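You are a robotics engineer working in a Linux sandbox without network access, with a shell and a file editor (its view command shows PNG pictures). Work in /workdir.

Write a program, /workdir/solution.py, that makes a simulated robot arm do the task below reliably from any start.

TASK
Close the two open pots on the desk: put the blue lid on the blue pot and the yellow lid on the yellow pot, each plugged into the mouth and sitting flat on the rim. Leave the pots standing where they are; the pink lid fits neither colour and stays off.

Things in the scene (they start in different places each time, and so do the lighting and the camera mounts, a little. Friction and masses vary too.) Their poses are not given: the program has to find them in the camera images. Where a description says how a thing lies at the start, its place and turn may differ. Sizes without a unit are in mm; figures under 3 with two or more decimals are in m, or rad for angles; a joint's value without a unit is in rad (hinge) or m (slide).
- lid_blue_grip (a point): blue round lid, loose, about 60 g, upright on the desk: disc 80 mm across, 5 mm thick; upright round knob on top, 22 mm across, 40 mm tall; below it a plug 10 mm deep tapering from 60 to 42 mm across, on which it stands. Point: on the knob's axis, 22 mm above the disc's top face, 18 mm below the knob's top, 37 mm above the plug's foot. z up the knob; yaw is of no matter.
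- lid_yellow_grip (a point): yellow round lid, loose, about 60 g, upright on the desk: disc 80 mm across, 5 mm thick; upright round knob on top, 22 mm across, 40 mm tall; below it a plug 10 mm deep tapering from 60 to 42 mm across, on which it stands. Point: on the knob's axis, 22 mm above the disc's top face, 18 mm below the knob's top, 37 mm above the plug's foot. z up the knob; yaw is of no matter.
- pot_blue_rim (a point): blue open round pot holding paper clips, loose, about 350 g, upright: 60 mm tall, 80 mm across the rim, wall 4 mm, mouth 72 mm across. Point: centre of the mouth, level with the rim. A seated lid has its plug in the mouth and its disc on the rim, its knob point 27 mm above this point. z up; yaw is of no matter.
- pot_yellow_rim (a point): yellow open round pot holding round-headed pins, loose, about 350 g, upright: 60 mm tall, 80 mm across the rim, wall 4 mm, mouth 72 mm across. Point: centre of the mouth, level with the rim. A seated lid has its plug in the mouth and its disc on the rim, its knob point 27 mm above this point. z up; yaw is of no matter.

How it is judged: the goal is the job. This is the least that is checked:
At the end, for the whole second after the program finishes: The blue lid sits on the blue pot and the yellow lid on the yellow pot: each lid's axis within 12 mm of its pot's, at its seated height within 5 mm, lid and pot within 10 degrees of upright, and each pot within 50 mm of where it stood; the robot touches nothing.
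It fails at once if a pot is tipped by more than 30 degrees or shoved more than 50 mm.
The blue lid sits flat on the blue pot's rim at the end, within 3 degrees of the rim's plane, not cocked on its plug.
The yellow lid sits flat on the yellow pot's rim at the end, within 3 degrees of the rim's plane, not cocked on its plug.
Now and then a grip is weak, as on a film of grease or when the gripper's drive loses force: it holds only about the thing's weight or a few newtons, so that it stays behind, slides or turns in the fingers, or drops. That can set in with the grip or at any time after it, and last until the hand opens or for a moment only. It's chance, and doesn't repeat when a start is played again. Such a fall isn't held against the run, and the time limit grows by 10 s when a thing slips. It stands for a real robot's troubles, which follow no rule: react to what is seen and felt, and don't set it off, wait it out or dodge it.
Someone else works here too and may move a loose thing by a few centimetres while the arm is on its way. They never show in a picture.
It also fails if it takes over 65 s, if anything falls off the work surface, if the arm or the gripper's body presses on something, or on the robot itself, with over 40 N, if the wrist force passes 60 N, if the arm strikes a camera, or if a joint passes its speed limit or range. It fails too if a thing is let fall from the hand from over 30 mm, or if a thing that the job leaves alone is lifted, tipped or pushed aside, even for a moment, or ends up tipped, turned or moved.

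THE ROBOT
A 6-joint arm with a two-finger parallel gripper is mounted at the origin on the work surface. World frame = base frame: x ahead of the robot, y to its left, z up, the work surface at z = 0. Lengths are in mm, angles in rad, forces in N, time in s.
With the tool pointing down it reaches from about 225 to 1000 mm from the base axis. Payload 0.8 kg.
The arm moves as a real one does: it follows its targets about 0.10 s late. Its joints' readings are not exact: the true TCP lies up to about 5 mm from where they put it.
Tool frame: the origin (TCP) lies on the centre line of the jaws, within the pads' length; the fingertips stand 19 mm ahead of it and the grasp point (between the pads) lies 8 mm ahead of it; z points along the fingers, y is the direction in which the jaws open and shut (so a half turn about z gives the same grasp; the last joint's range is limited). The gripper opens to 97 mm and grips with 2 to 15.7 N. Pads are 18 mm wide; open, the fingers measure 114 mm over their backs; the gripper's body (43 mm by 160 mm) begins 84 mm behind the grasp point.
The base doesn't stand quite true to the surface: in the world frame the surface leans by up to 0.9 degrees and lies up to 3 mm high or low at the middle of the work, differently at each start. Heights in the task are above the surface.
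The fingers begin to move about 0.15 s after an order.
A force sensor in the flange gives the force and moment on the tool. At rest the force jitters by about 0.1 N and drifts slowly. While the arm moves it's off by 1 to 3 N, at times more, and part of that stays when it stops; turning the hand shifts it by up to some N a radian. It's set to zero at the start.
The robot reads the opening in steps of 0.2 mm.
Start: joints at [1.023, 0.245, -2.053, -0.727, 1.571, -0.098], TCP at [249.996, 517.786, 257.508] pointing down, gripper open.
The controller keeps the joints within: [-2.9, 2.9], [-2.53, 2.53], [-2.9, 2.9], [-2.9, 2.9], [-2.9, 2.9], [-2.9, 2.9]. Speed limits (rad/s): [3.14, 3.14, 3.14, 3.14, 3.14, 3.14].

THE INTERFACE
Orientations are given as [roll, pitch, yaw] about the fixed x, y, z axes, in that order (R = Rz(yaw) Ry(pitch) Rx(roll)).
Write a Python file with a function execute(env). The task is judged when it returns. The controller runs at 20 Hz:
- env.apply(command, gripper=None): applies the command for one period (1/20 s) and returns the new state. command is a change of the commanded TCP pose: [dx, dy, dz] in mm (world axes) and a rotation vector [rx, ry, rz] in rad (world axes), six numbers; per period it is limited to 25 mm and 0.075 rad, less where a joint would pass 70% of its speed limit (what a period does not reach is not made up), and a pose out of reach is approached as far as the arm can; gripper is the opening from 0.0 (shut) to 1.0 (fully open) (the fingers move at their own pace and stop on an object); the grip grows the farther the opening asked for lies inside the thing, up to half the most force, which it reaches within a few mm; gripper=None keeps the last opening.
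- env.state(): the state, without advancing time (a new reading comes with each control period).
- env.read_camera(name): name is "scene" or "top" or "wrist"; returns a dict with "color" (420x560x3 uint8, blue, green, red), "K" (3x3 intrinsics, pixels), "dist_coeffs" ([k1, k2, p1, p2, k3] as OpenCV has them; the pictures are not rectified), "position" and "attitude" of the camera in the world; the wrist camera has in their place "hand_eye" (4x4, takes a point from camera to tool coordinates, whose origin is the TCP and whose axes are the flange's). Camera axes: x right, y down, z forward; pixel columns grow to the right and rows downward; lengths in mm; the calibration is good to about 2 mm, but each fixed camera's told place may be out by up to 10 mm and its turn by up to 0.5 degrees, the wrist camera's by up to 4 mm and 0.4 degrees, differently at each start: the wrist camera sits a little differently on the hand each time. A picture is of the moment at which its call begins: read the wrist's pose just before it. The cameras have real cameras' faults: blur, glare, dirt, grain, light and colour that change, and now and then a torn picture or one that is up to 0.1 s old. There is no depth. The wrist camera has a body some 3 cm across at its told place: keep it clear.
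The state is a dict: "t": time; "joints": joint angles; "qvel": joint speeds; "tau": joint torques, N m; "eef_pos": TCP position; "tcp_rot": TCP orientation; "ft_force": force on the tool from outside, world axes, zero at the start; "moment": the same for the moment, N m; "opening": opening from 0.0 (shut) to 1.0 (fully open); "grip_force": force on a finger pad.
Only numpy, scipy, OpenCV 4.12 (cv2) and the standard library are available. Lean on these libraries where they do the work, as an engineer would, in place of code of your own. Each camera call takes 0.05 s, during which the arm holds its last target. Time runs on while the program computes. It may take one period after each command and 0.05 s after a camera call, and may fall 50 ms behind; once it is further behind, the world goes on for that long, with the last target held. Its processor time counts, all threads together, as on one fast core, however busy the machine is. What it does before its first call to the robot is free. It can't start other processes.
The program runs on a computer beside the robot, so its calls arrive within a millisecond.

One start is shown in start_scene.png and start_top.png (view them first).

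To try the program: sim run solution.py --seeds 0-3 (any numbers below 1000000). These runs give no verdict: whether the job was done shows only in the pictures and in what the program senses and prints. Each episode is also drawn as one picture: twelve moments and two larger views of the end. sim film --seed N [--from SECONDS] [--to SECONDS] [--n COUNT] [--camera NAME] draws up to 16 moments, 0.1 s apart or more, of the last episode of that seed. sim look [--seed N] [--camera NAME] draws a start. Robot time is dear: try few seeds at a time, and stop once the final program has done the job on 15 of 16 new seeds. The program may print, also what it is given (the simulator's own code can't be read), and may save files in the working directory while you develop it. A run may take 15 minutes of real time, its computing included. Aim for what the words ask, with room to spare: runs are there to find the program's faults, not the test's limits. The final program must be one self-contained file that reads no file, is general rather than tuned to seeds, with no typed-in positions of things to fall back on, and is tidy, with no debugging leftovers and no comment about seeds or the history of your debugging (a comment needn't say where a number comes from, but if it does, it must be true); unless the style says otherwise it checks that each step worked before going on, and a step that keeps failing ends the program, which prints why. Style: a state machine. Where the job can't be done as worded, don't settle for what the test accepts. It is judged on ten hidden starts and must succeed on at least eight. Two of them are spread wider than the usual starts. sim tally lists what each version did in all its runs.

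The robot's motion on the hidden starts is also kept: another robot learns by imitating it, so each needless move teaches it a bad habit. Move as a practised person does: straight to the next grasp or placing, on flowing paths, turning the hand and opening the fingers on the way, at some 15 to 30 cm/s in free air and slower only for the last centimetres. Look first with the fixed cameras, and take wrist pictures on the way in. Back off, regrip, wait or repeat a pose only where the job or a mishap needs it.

View /workdir/start_scene.png

View /workdir/start_top.png

```bash
cd /workdir; ls -la; sim --help; sim run --help; sim look --help; sim film --help; nproc; python3 -V
```

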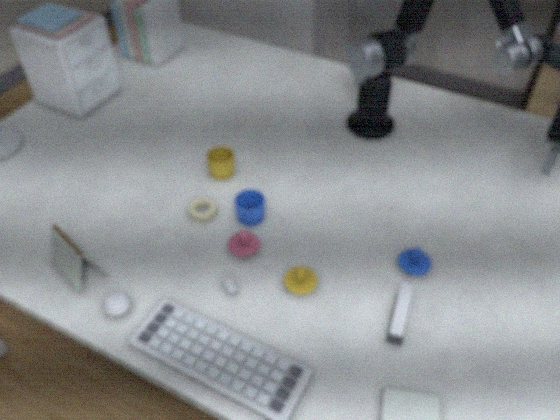

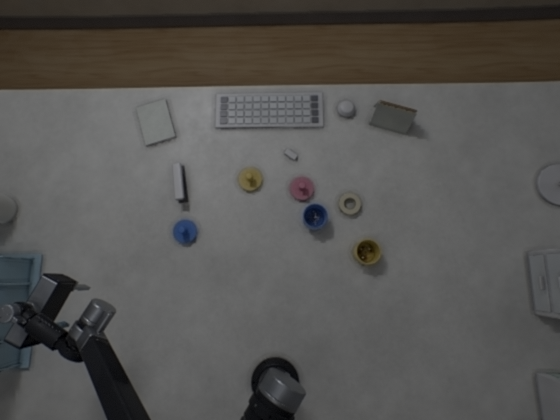

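```text
total 660
drwxr-xr-x  3 agent agent   4096 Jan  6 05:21 .
drwxr-xr-x 23 root  root    4096 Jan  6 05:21 ..
drwxr-xr-x  2 agent agent   4096 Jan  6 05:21 pics
-rw-r--r--  1 agent agent 451044 Jan  1  1970 start_scene.png
-rw-r--r--  1 agent agent 207717 Jan  1  1970 start_top.png
usage: sim [-h] {run,look,film,tally} ...

positional arguments:
  {run,look,film,tally}

options:
  -h, --help            show this help message and exit
usage: sim run [-h] [--seeds SEEDS] [--film] program

positional arguments:
  program

options:
  -h, --help     show this help message and exit
  --seeds SEEDS
  --film
usage: sim look [-h] [--seed SEED] [--camera CAMERA]

options:
  -h, --help       show this help message and exit
  --seed SEED
  --camera CAMERA
usage: sim film [-h] [--seed SEED] [--from START] [--to STOP] [--n N]
                [--camera CAMERA]

options:
  -h, --help       show this help message and exit
  --seed SEED
  --from START
  --to STOP
  --n N
  --camera CAMERA
4
Python 3.13.15
```

```bash
cd /workdir; mkdir -p d; cat > probe.py <<'E'
import numpy as np, cv2, pickle, os, time
def execute(env):
    s=env.state(); 
    n=len([f for f in os.listdir('d') if f.startswith('p')])
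    out={'s':s}
    for c in ('top','scene','wrist'):
        out[c]=[env.read_camera(c) for i in range(3)]
    if n==0:
        print(s)
        for c in ('top','scene','wrist'): print(c,{k:v for k,v in out[c][0].items() if k!='color'})
    pickle.dump(out,open(f'd/p{n:02d}.pkl','wb'))
E
time sim run probe.py --seeds 0-0; ls d pics; sim look --seed 1 --camera top
```

```text
seed 0: ran (1.75 s)
  peaks (forces smoothed over 0.04 s; joint_speed as a share of its limit): {'wrist_N': 0.03, 'joint_speed': 0.0}
  printed:
    {'t': 0.0, 'joints': array([ 1.02259868,  0.24580039, -2.05320858, -0.72615821,  1.57080432,
           -0.09841142]), 'qvel': array([ 6.61810532e-04, -4.16514160e-04, -1.40904413e-03, -8.65968355e-04,
           -9.82982378e-04,  3.52542879e-05]), 'tau': array([-2.73622804e-02, -1.86462887e+01,  7.90889040e+00, -1.50277756e+00,
           -6.72835126e-03,  8.05504109e-03]), 'eef_pos': array([249.75352118, 517.38955059, 256.73483764]), 'tcp_rot': array([-3.14138285e+00,  2.04370777e-03,  1.12101031e+00]), 'ft_force': array([0., 0., 0.]), 'moment': array([-2.80681087e-05, -3.94927256e-04,  2.38895604e-04]), 'grip_force': 0.0, 'opening': 1.000890637945319}
    top {'K': array([[372.645,   0.   , 279.5  ],
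           [  0.   , 372.645, 209.5  ],
           [  0.   ,   0.   ,   1.   ]]), 'dist_coeffs': array([-0.05,  0.06,  0.  ,  0.  ,  0.  ]), 'position': array([ 340.63749635,  -45.16935623, 1215.16654925]), 'attitude': array([-2.98169589,  0.00681523, -1.58095271])}
    scene {'K': array([[539.58333333,   0.        , 279.5       ],
           [  0.        , 539.58333333, 209.5       ],
           [  0.        ,   0.        ,   1.        ]]), 'dist_coeffs': array([0., 0., 0., 0., 0.]), 'position': array([1307.37748991,  391.26707338, 1034.07897871]), 'attitude': array([-2.38179771, -0.01820449,  2.06315237])}
    wrist {'K': array([[292.01666667,   0.        , 279.5       ],
           [  0.        , 296.15833333, 209.5       ],
           [  0.        ,   0.        ,   1.        ]]), 'dist_coeffs': array([-0.0428, -0.001 ,  0.    ,  0.    ,  0.    ]), 'hand_eye': array([[ 2.14798703e-04, -9.63256990e-01, -2.68581319e-01,
             7.31844614e+01],
           [ 9.99999643e-01, -1.25283809e-05,  8.44685243e-04,
            -1.44821225e+01],
           [-8.17013854e-04, -2.68581404e-01,  9.63256644e-01,
            -1.34515067e+02],
           [ 0.00000000e+00,  0.00000000e+00,  0.00000000e+00,
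             1.00000000e+00]])}
1 run
d:
p00.pkl

pics:
picture: /workdir/pics/look_1.png

real	0m4.789s
user	0m0.031s
sys	0m0.009s
```

```bash
cd /workdir; sim run probe.py --seeds 1-11 | grep -c ran; cat > m.py <<'E'
import pickle,cv2,numpy as np,glob
P=[pickle.load(open(f,'rb')) for f in sorted(glob.glob('d/p*.pkl'))]
for c in ('top','scene','wrist'):
    im=[p[c][0]['color'] for p in P]
    cv2.imwrite(f'd/{c}.png',np.vstack([np.hstack(im[i:i+3]) for i in range(0,12,3)]))
for p in P: print(p['top'][0]['position'].round(),p['top'][0]['attitude'].round(2),p['top'][0]['K'][0,0],p['scene'][0]['position'].round(),p['wrist'][0]['hand_eye'][:3,3].round(1))
E
python3 m.py; ls pics
```

View /workdir/d/top.png

View /workdir/d/scene.png

View /workdir/d/wrist.png

```text
11
look_1.png
Traceback (most recent call last):
  File "/workdir/m.py", line 5, in <module>
    cv2.imwrite(f'd/{c}.png',np.vstack([np.hstack(im[i:i+3]) for i in range(0,12,3)]))
                                        ~~~~~~~~~^^^^^^^^^^^
ValueError: need at least one array to concatenate
```

```text
The path /workdir/d/top.png does not exist. Please provide a valid path.
```

```text
The path /workdir/d/scene.png does not exist. Please provide a valid path.
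```

```text
The path /workdir/d/wrist.png does not exist. Please provide a valid path.
```

```bash
cd /workdir; ls d; rm d/p*.pkl; cat > probe.py <<'E'
import numpy as np, cv2, pickle, os, time
def execute(env):
    s=env.state(); 
    out={'s':s}
    for c in ('top','scene','wrist'):
        out[c]=[env.read_camera(c) for i in range(3)]
    n='%d'%(abs(out['top'][0]['position'].sum())*1000)
    print(n)
    pickle.dump(out,open(f'd/p{n}.pkl','wb'))
E
sim run probe.py --seeds 0-11 | grep -v -e peaks -e printed | paste - -; python3 m.py
```

View /workdir/d/top.png

View /workdir/d/scene.png

View /workdir/d/wrist.png

```text
p00.pkl
p01.pkl
p02.pkl
p03.pkl
seed 0: ran (1.75 s)	    1510634
seed 1: ran (1.75 s)	    1543882
seed 2: ran (1.75 s)	    1548005
seed 3: ran (1.75 s)	    1532439
seed 4: ran (1.75 s)	    1534018
seed 5: ran (1.75 s)	    1522297
seed 6: ran (1.75 s)	    1558005
seed 7: ran (1.75 s)	    1471122
seed 8: ran (1.75 s)	    1572304
seed 9: ran (1.75 s)	    1567312
seed 10: ran (1.75 s)	    1570828
seed 11: ran (1.75 s)	    1529962
12 run	
[ 305.  -49. 1215.] [-2.96  0.02 -1.54] 372.64500000000004 [1293.  374.  998.] [  73.2  -14.5 -134.5]
[ 341.  -45. 1215.] [-2.98  0.01 -1.58] 372.64500000000004 [1307.  391. 1034.] [  73.2  -14.5 -134.5]
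[ 330.  -28. 1220.] [-2.98 -0.   -1.59] 372.64500000000004 [1316.  377. 1016.] [  73.2  -14.5 -134.5]
[ 317.  -26. 1239.] [-2.98  0.01 -1.58] 372.64500000000004 [1295.  422. 1010.] [  73.2  -14.5 -134.5]
[ 327.  -30. 1235.] [-2.99  0.01 -1.55] 372.64500000000004 [1311.  390. 1023.] [  73.2  -14.5 -134.5]
[ 331.  -33. 1237.] [-2.98  0.01 -1.56] 372.64500000000004 [1332.  421. 1009.] [  73.2  -14.5 -134.5]
[ 333.  -22. 1233.] [-2.98  0.01 -1.59] 372.64500000000004 [1324.  380.  975.] [  73.2  -14.5 -134.5]
[ 330.  -21. 1239.] [-2.97 -0.02 -1.56] 372.64500000000004 [1322.  399. 1016.] [  73.2  -14.5 -134.5]
[ 368.  -41. 1230.] [-3.01 -0.   -1.56] 372.64500000000004 [1321.  395. 1015.] [  73.2  -14.5 -134.5]
[ 345.  -16. 1238.] [-2.98 -0.01 -1.6 ] 372.64500000000004 [1322.  414.  988.] [  73.2  -14.5 -134.5]
[ 370.  -43. 1245.] [-3.03 -0.   -1.55] 372.64500000000004 [1320.  403. 1007.] [  73.2  -14.5 -134.5]
[ 358.  -16. 1230.] [-3.   -0.03 -1.55] 372.64500000000004 [1348.  403.  981.] [  73.2  -14.5 -134.5]
```

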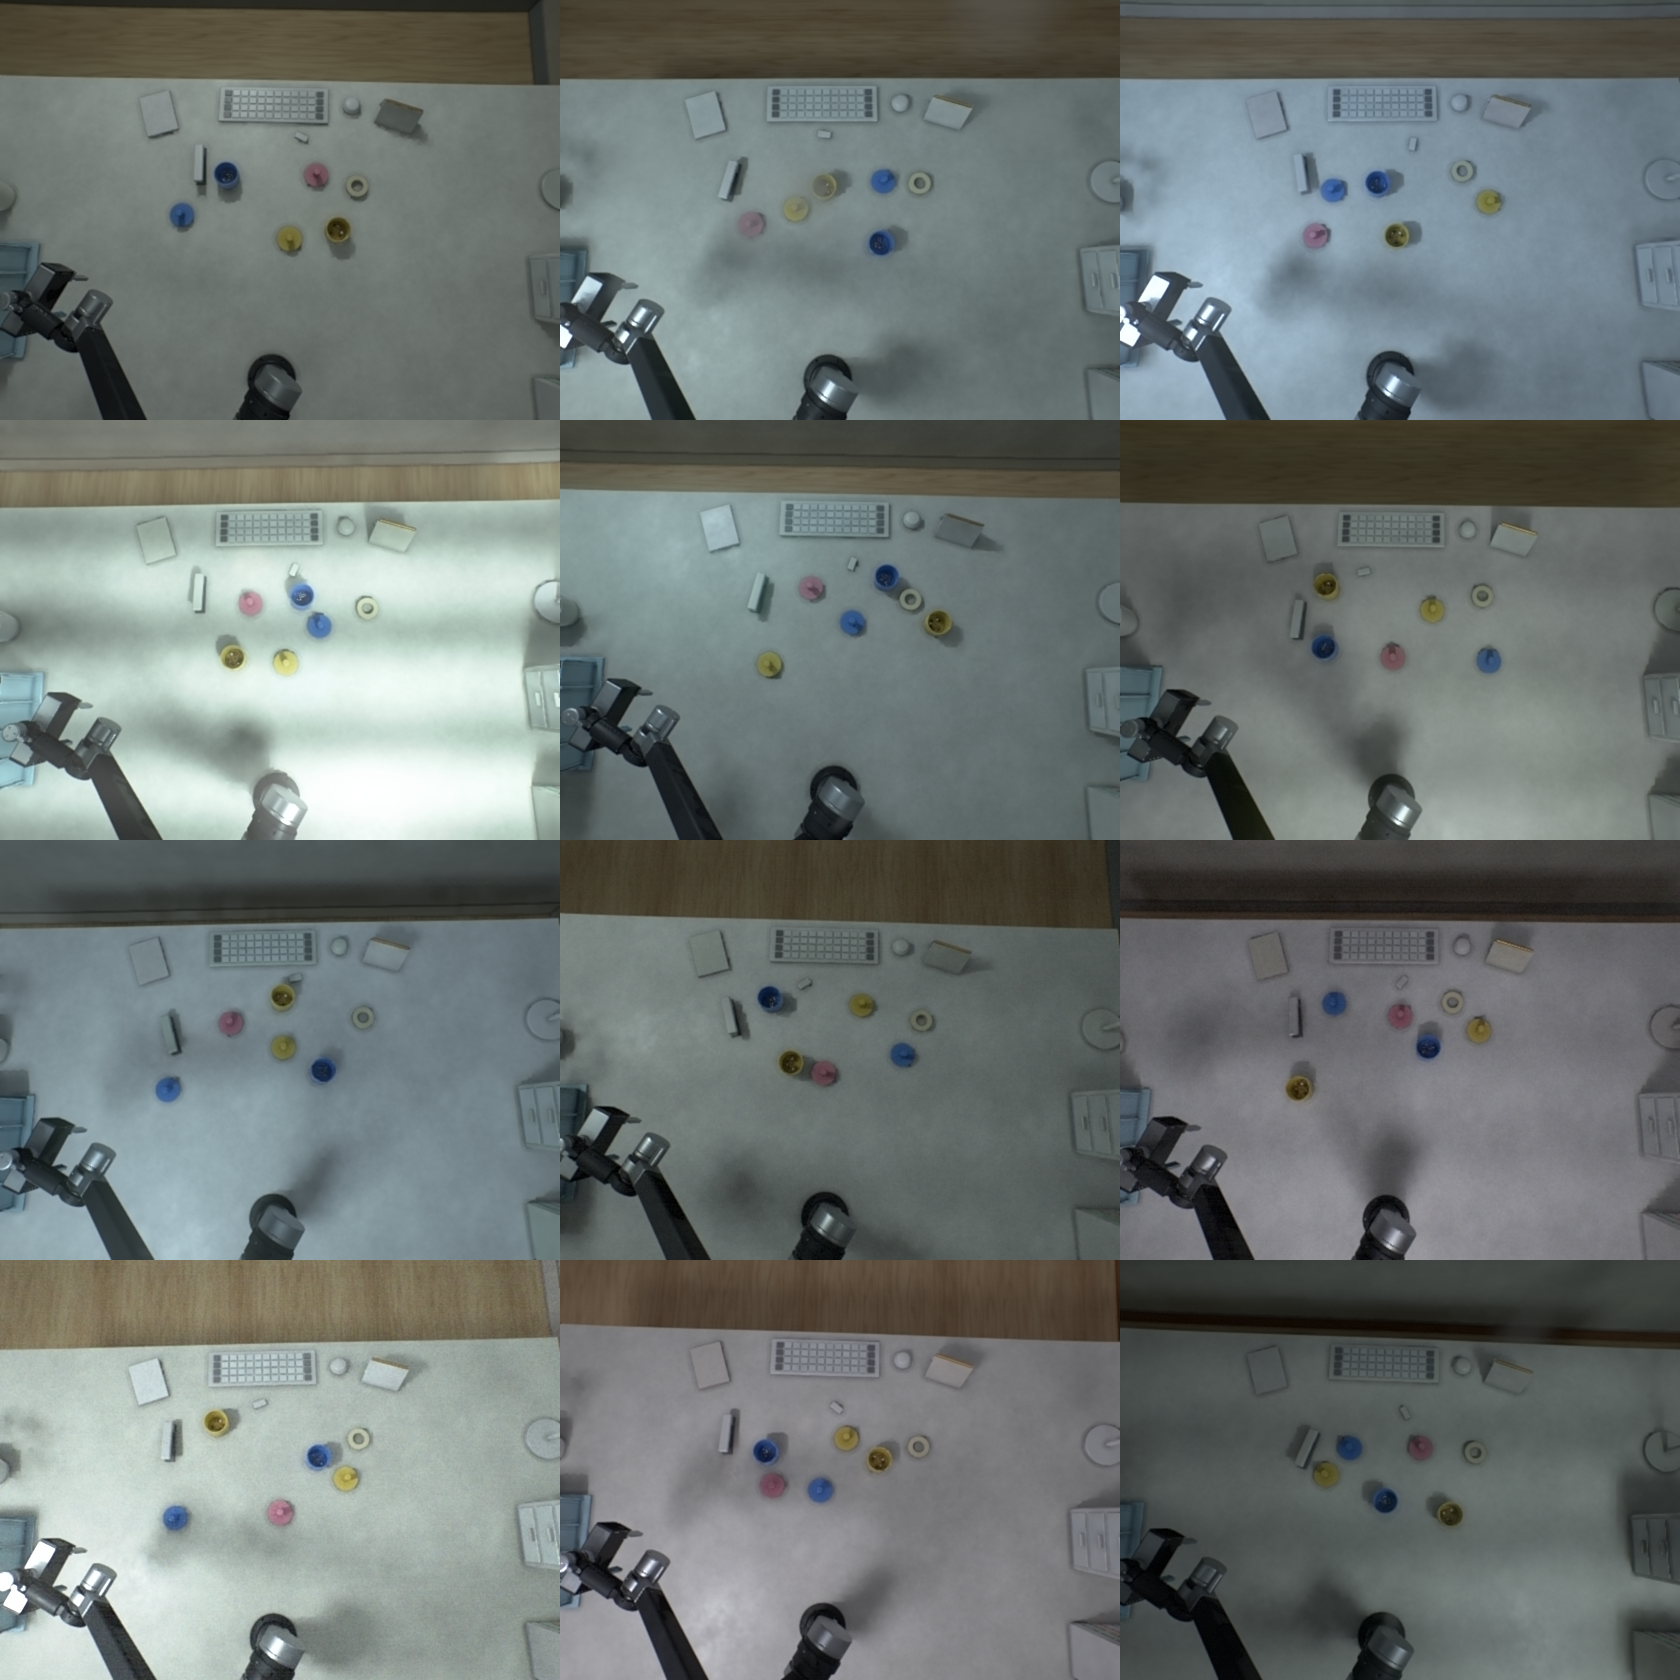

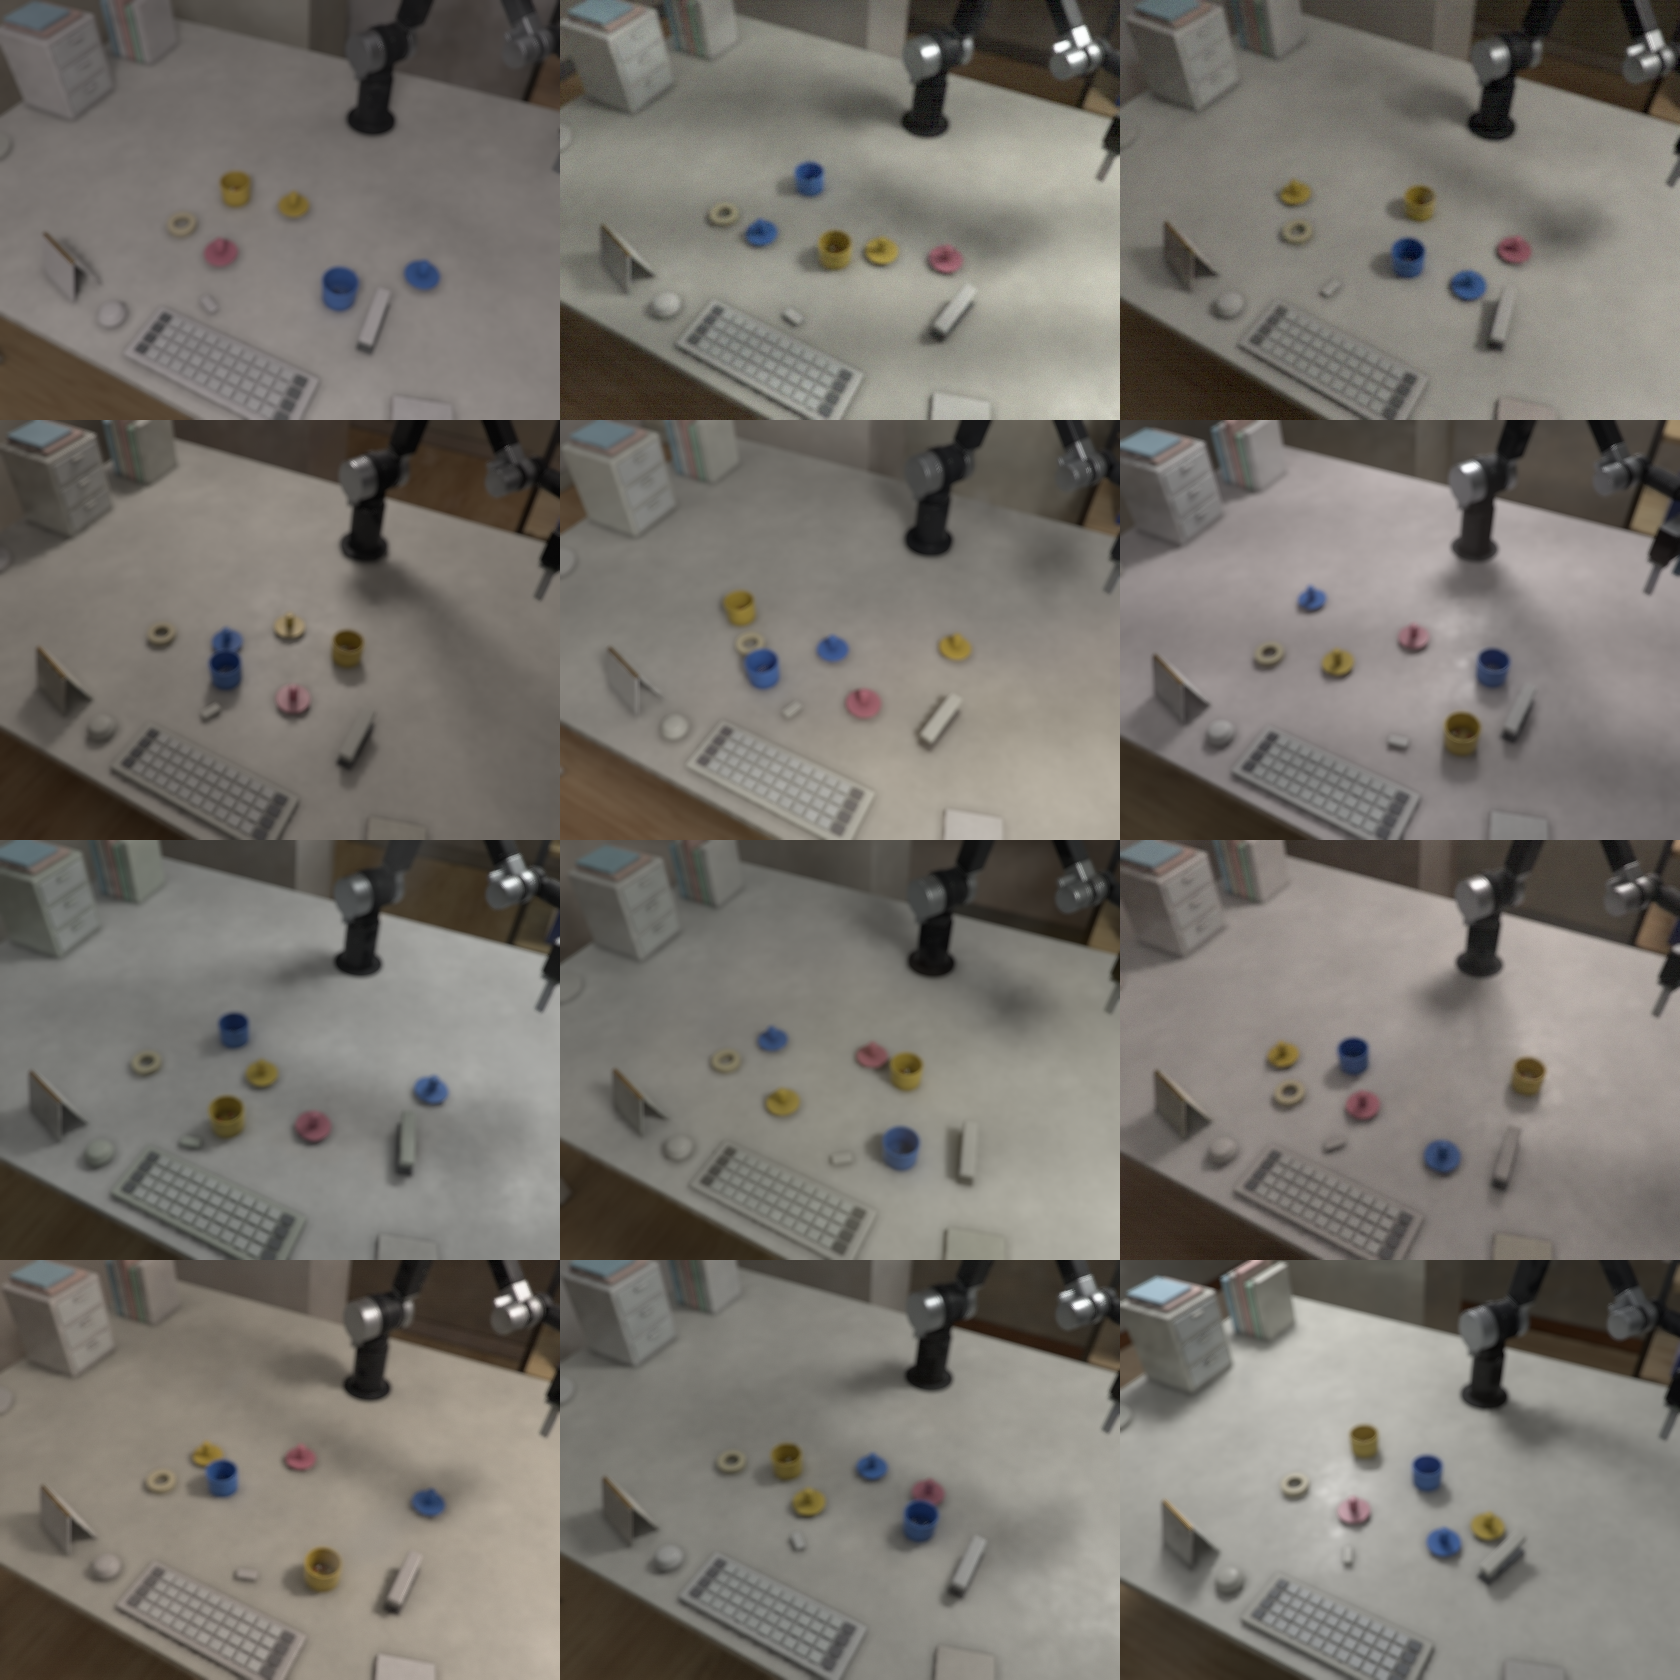

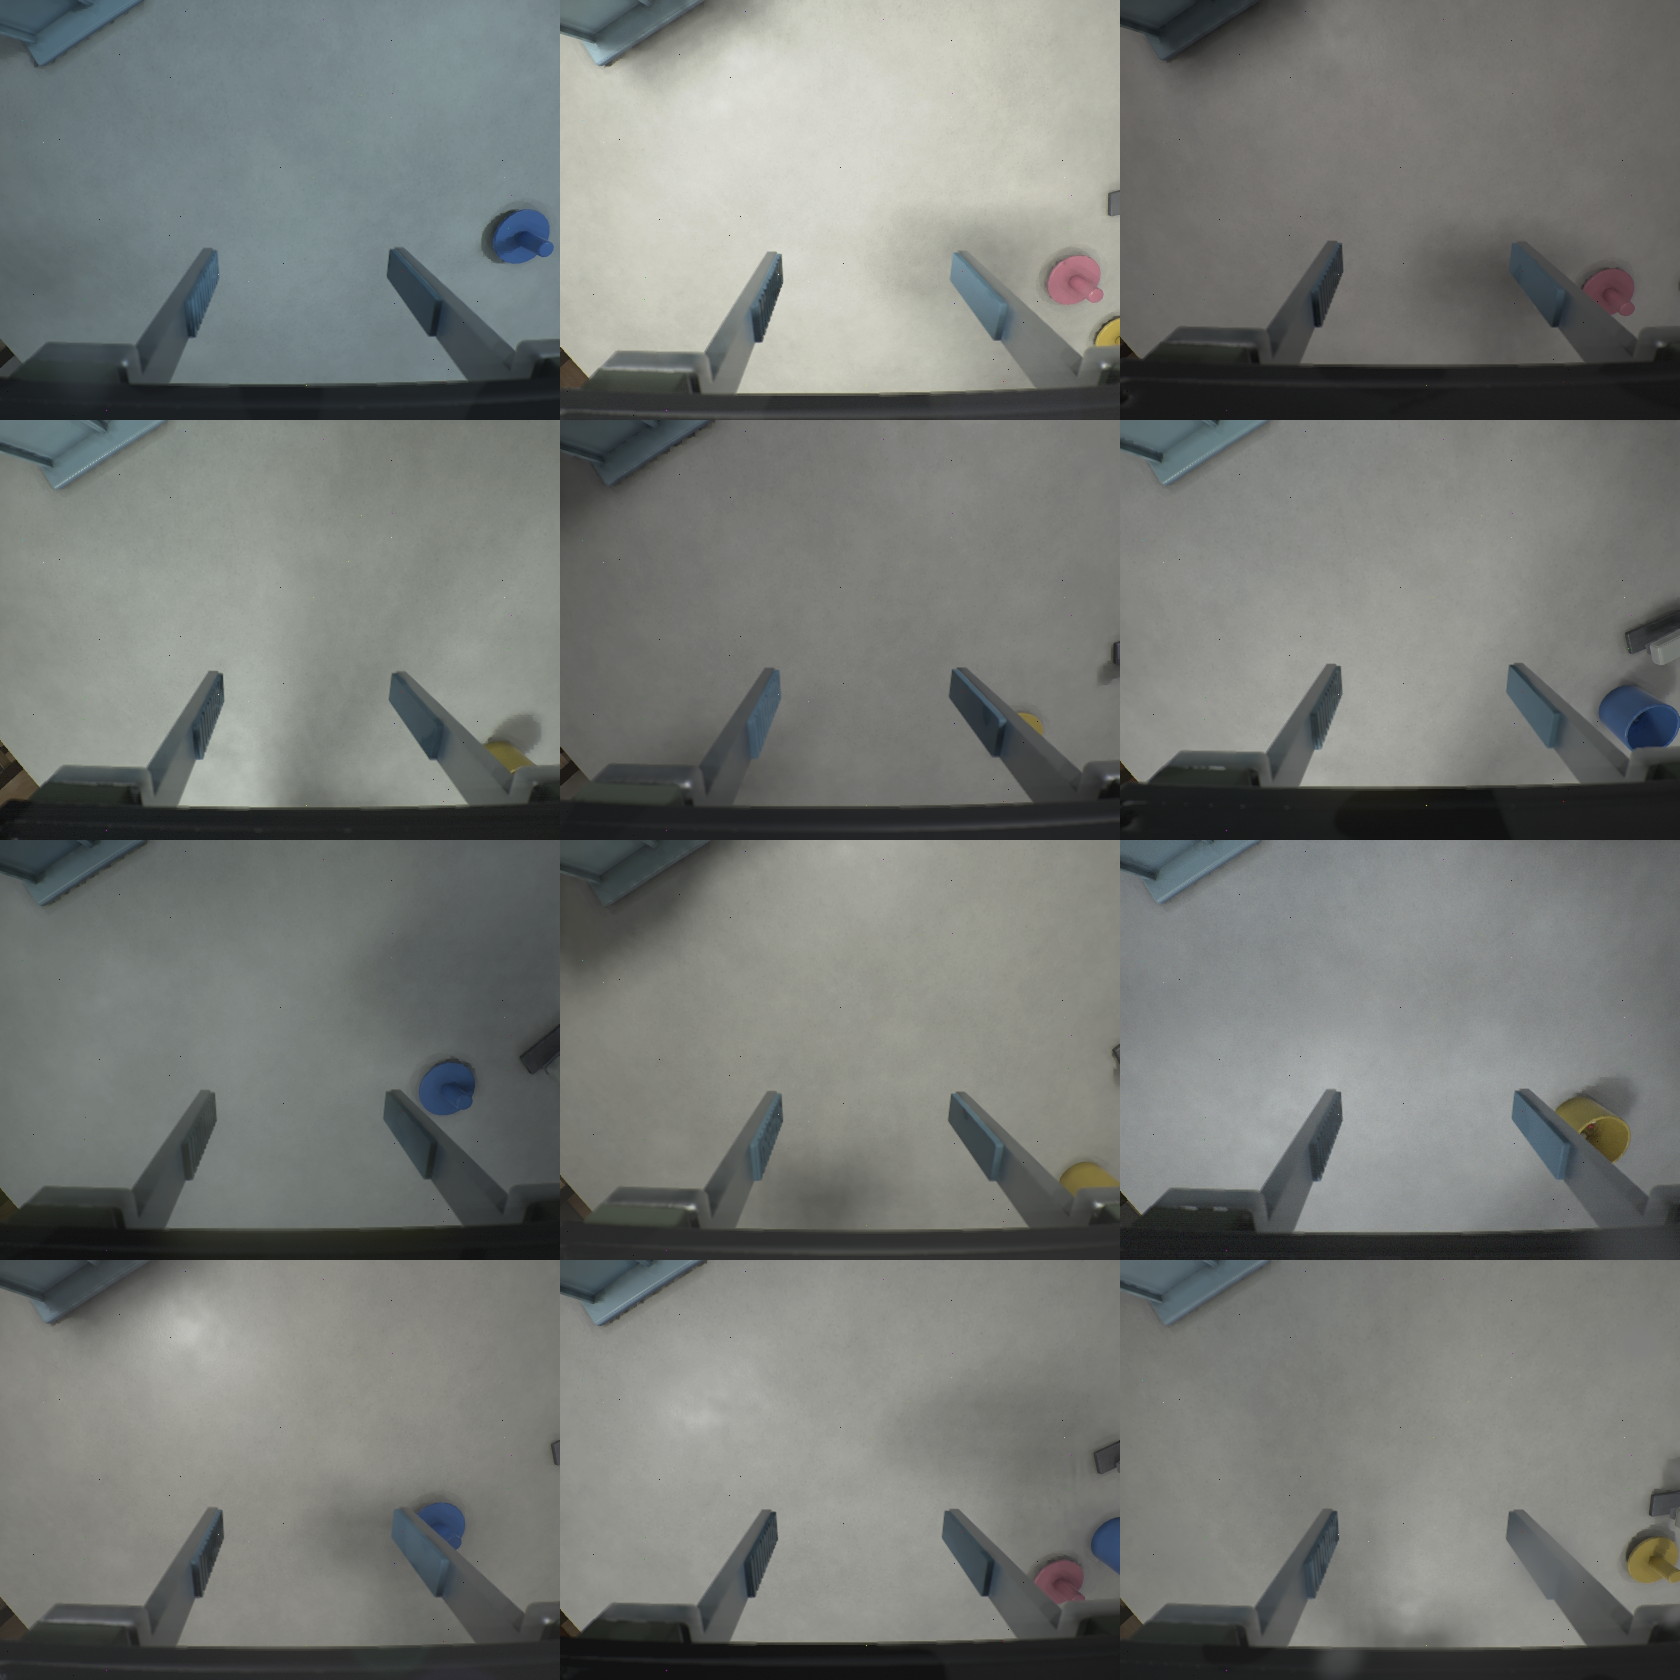

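```bash
cd /workdir; cat > m2.py <<'E'
import pickle,cv2,numpy as np,glob
P=[pickle.load(open(f,'rb')) for f in sorted(glob.glob('d/p*.pkl'))]
def chroma(im):
    L=np.log(cv2.GaussianBlur(im.astype(np.float32),(0,0),.8)+8)
    u=L[...,0]-L[...,2]; v=L[...,1]-L[...,2]
    u-=np.median(u[100:300:4,100:460:4]); v-=np.median(v[100:300:4,100:460:4])
    return u,v
rows=[]
for p in P:
    im=p['top'][0]['color']; u,v=chroma(im)
    y=np.minimum(-u,v-u); b=np.minimum(u,2*(u-v))
    t=[im[130:280,140:400],]+[cv2.applyColorMap(np.clip(a*255,0,255).astype(np.uint8),cv2.COLORMAP_TURBO)[130:280,140:400] for a in (y,b)]
    rows.append(np.hstack(t))
cv2.imwrite('d/a.png',cv2.resize(np.hstack([np.vstack(rows[:6]),np.vstack(rows[6:])]),None,fx=1.25,fy=1.25))
rows=[]
for p in P:
    im=p['scene'][0]['color']; u,v=chroma(im)
    y=np.minimum(-u,v-u); b=np.minimum(u,2*(u-v))
    t=[im[150:340,130:460],]+[cv2.applyColorMap(np.clip(a*255,0,255).astype(np.uint8),cv2.COLORMAP_TURBO)[150:340,130:460] for a in (y,b)]
    rows.append(np.hstack(t))
cv2.imwrite('d/b.png',np.hstack([np.vstack(rows[:6]),np.vstack(rows[6:])]))
im=P[1]['wrist'][0]['color']
cv2.imwrite('d/c.png',cv2.resize(im,None,fx=3,fy=3,interpolation=cv2.INTER_CUBIC))
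E
python3 m2.py
```

View /workdir/d/a.png

View /workdir/d/b.png

View /workdir/d/c.png

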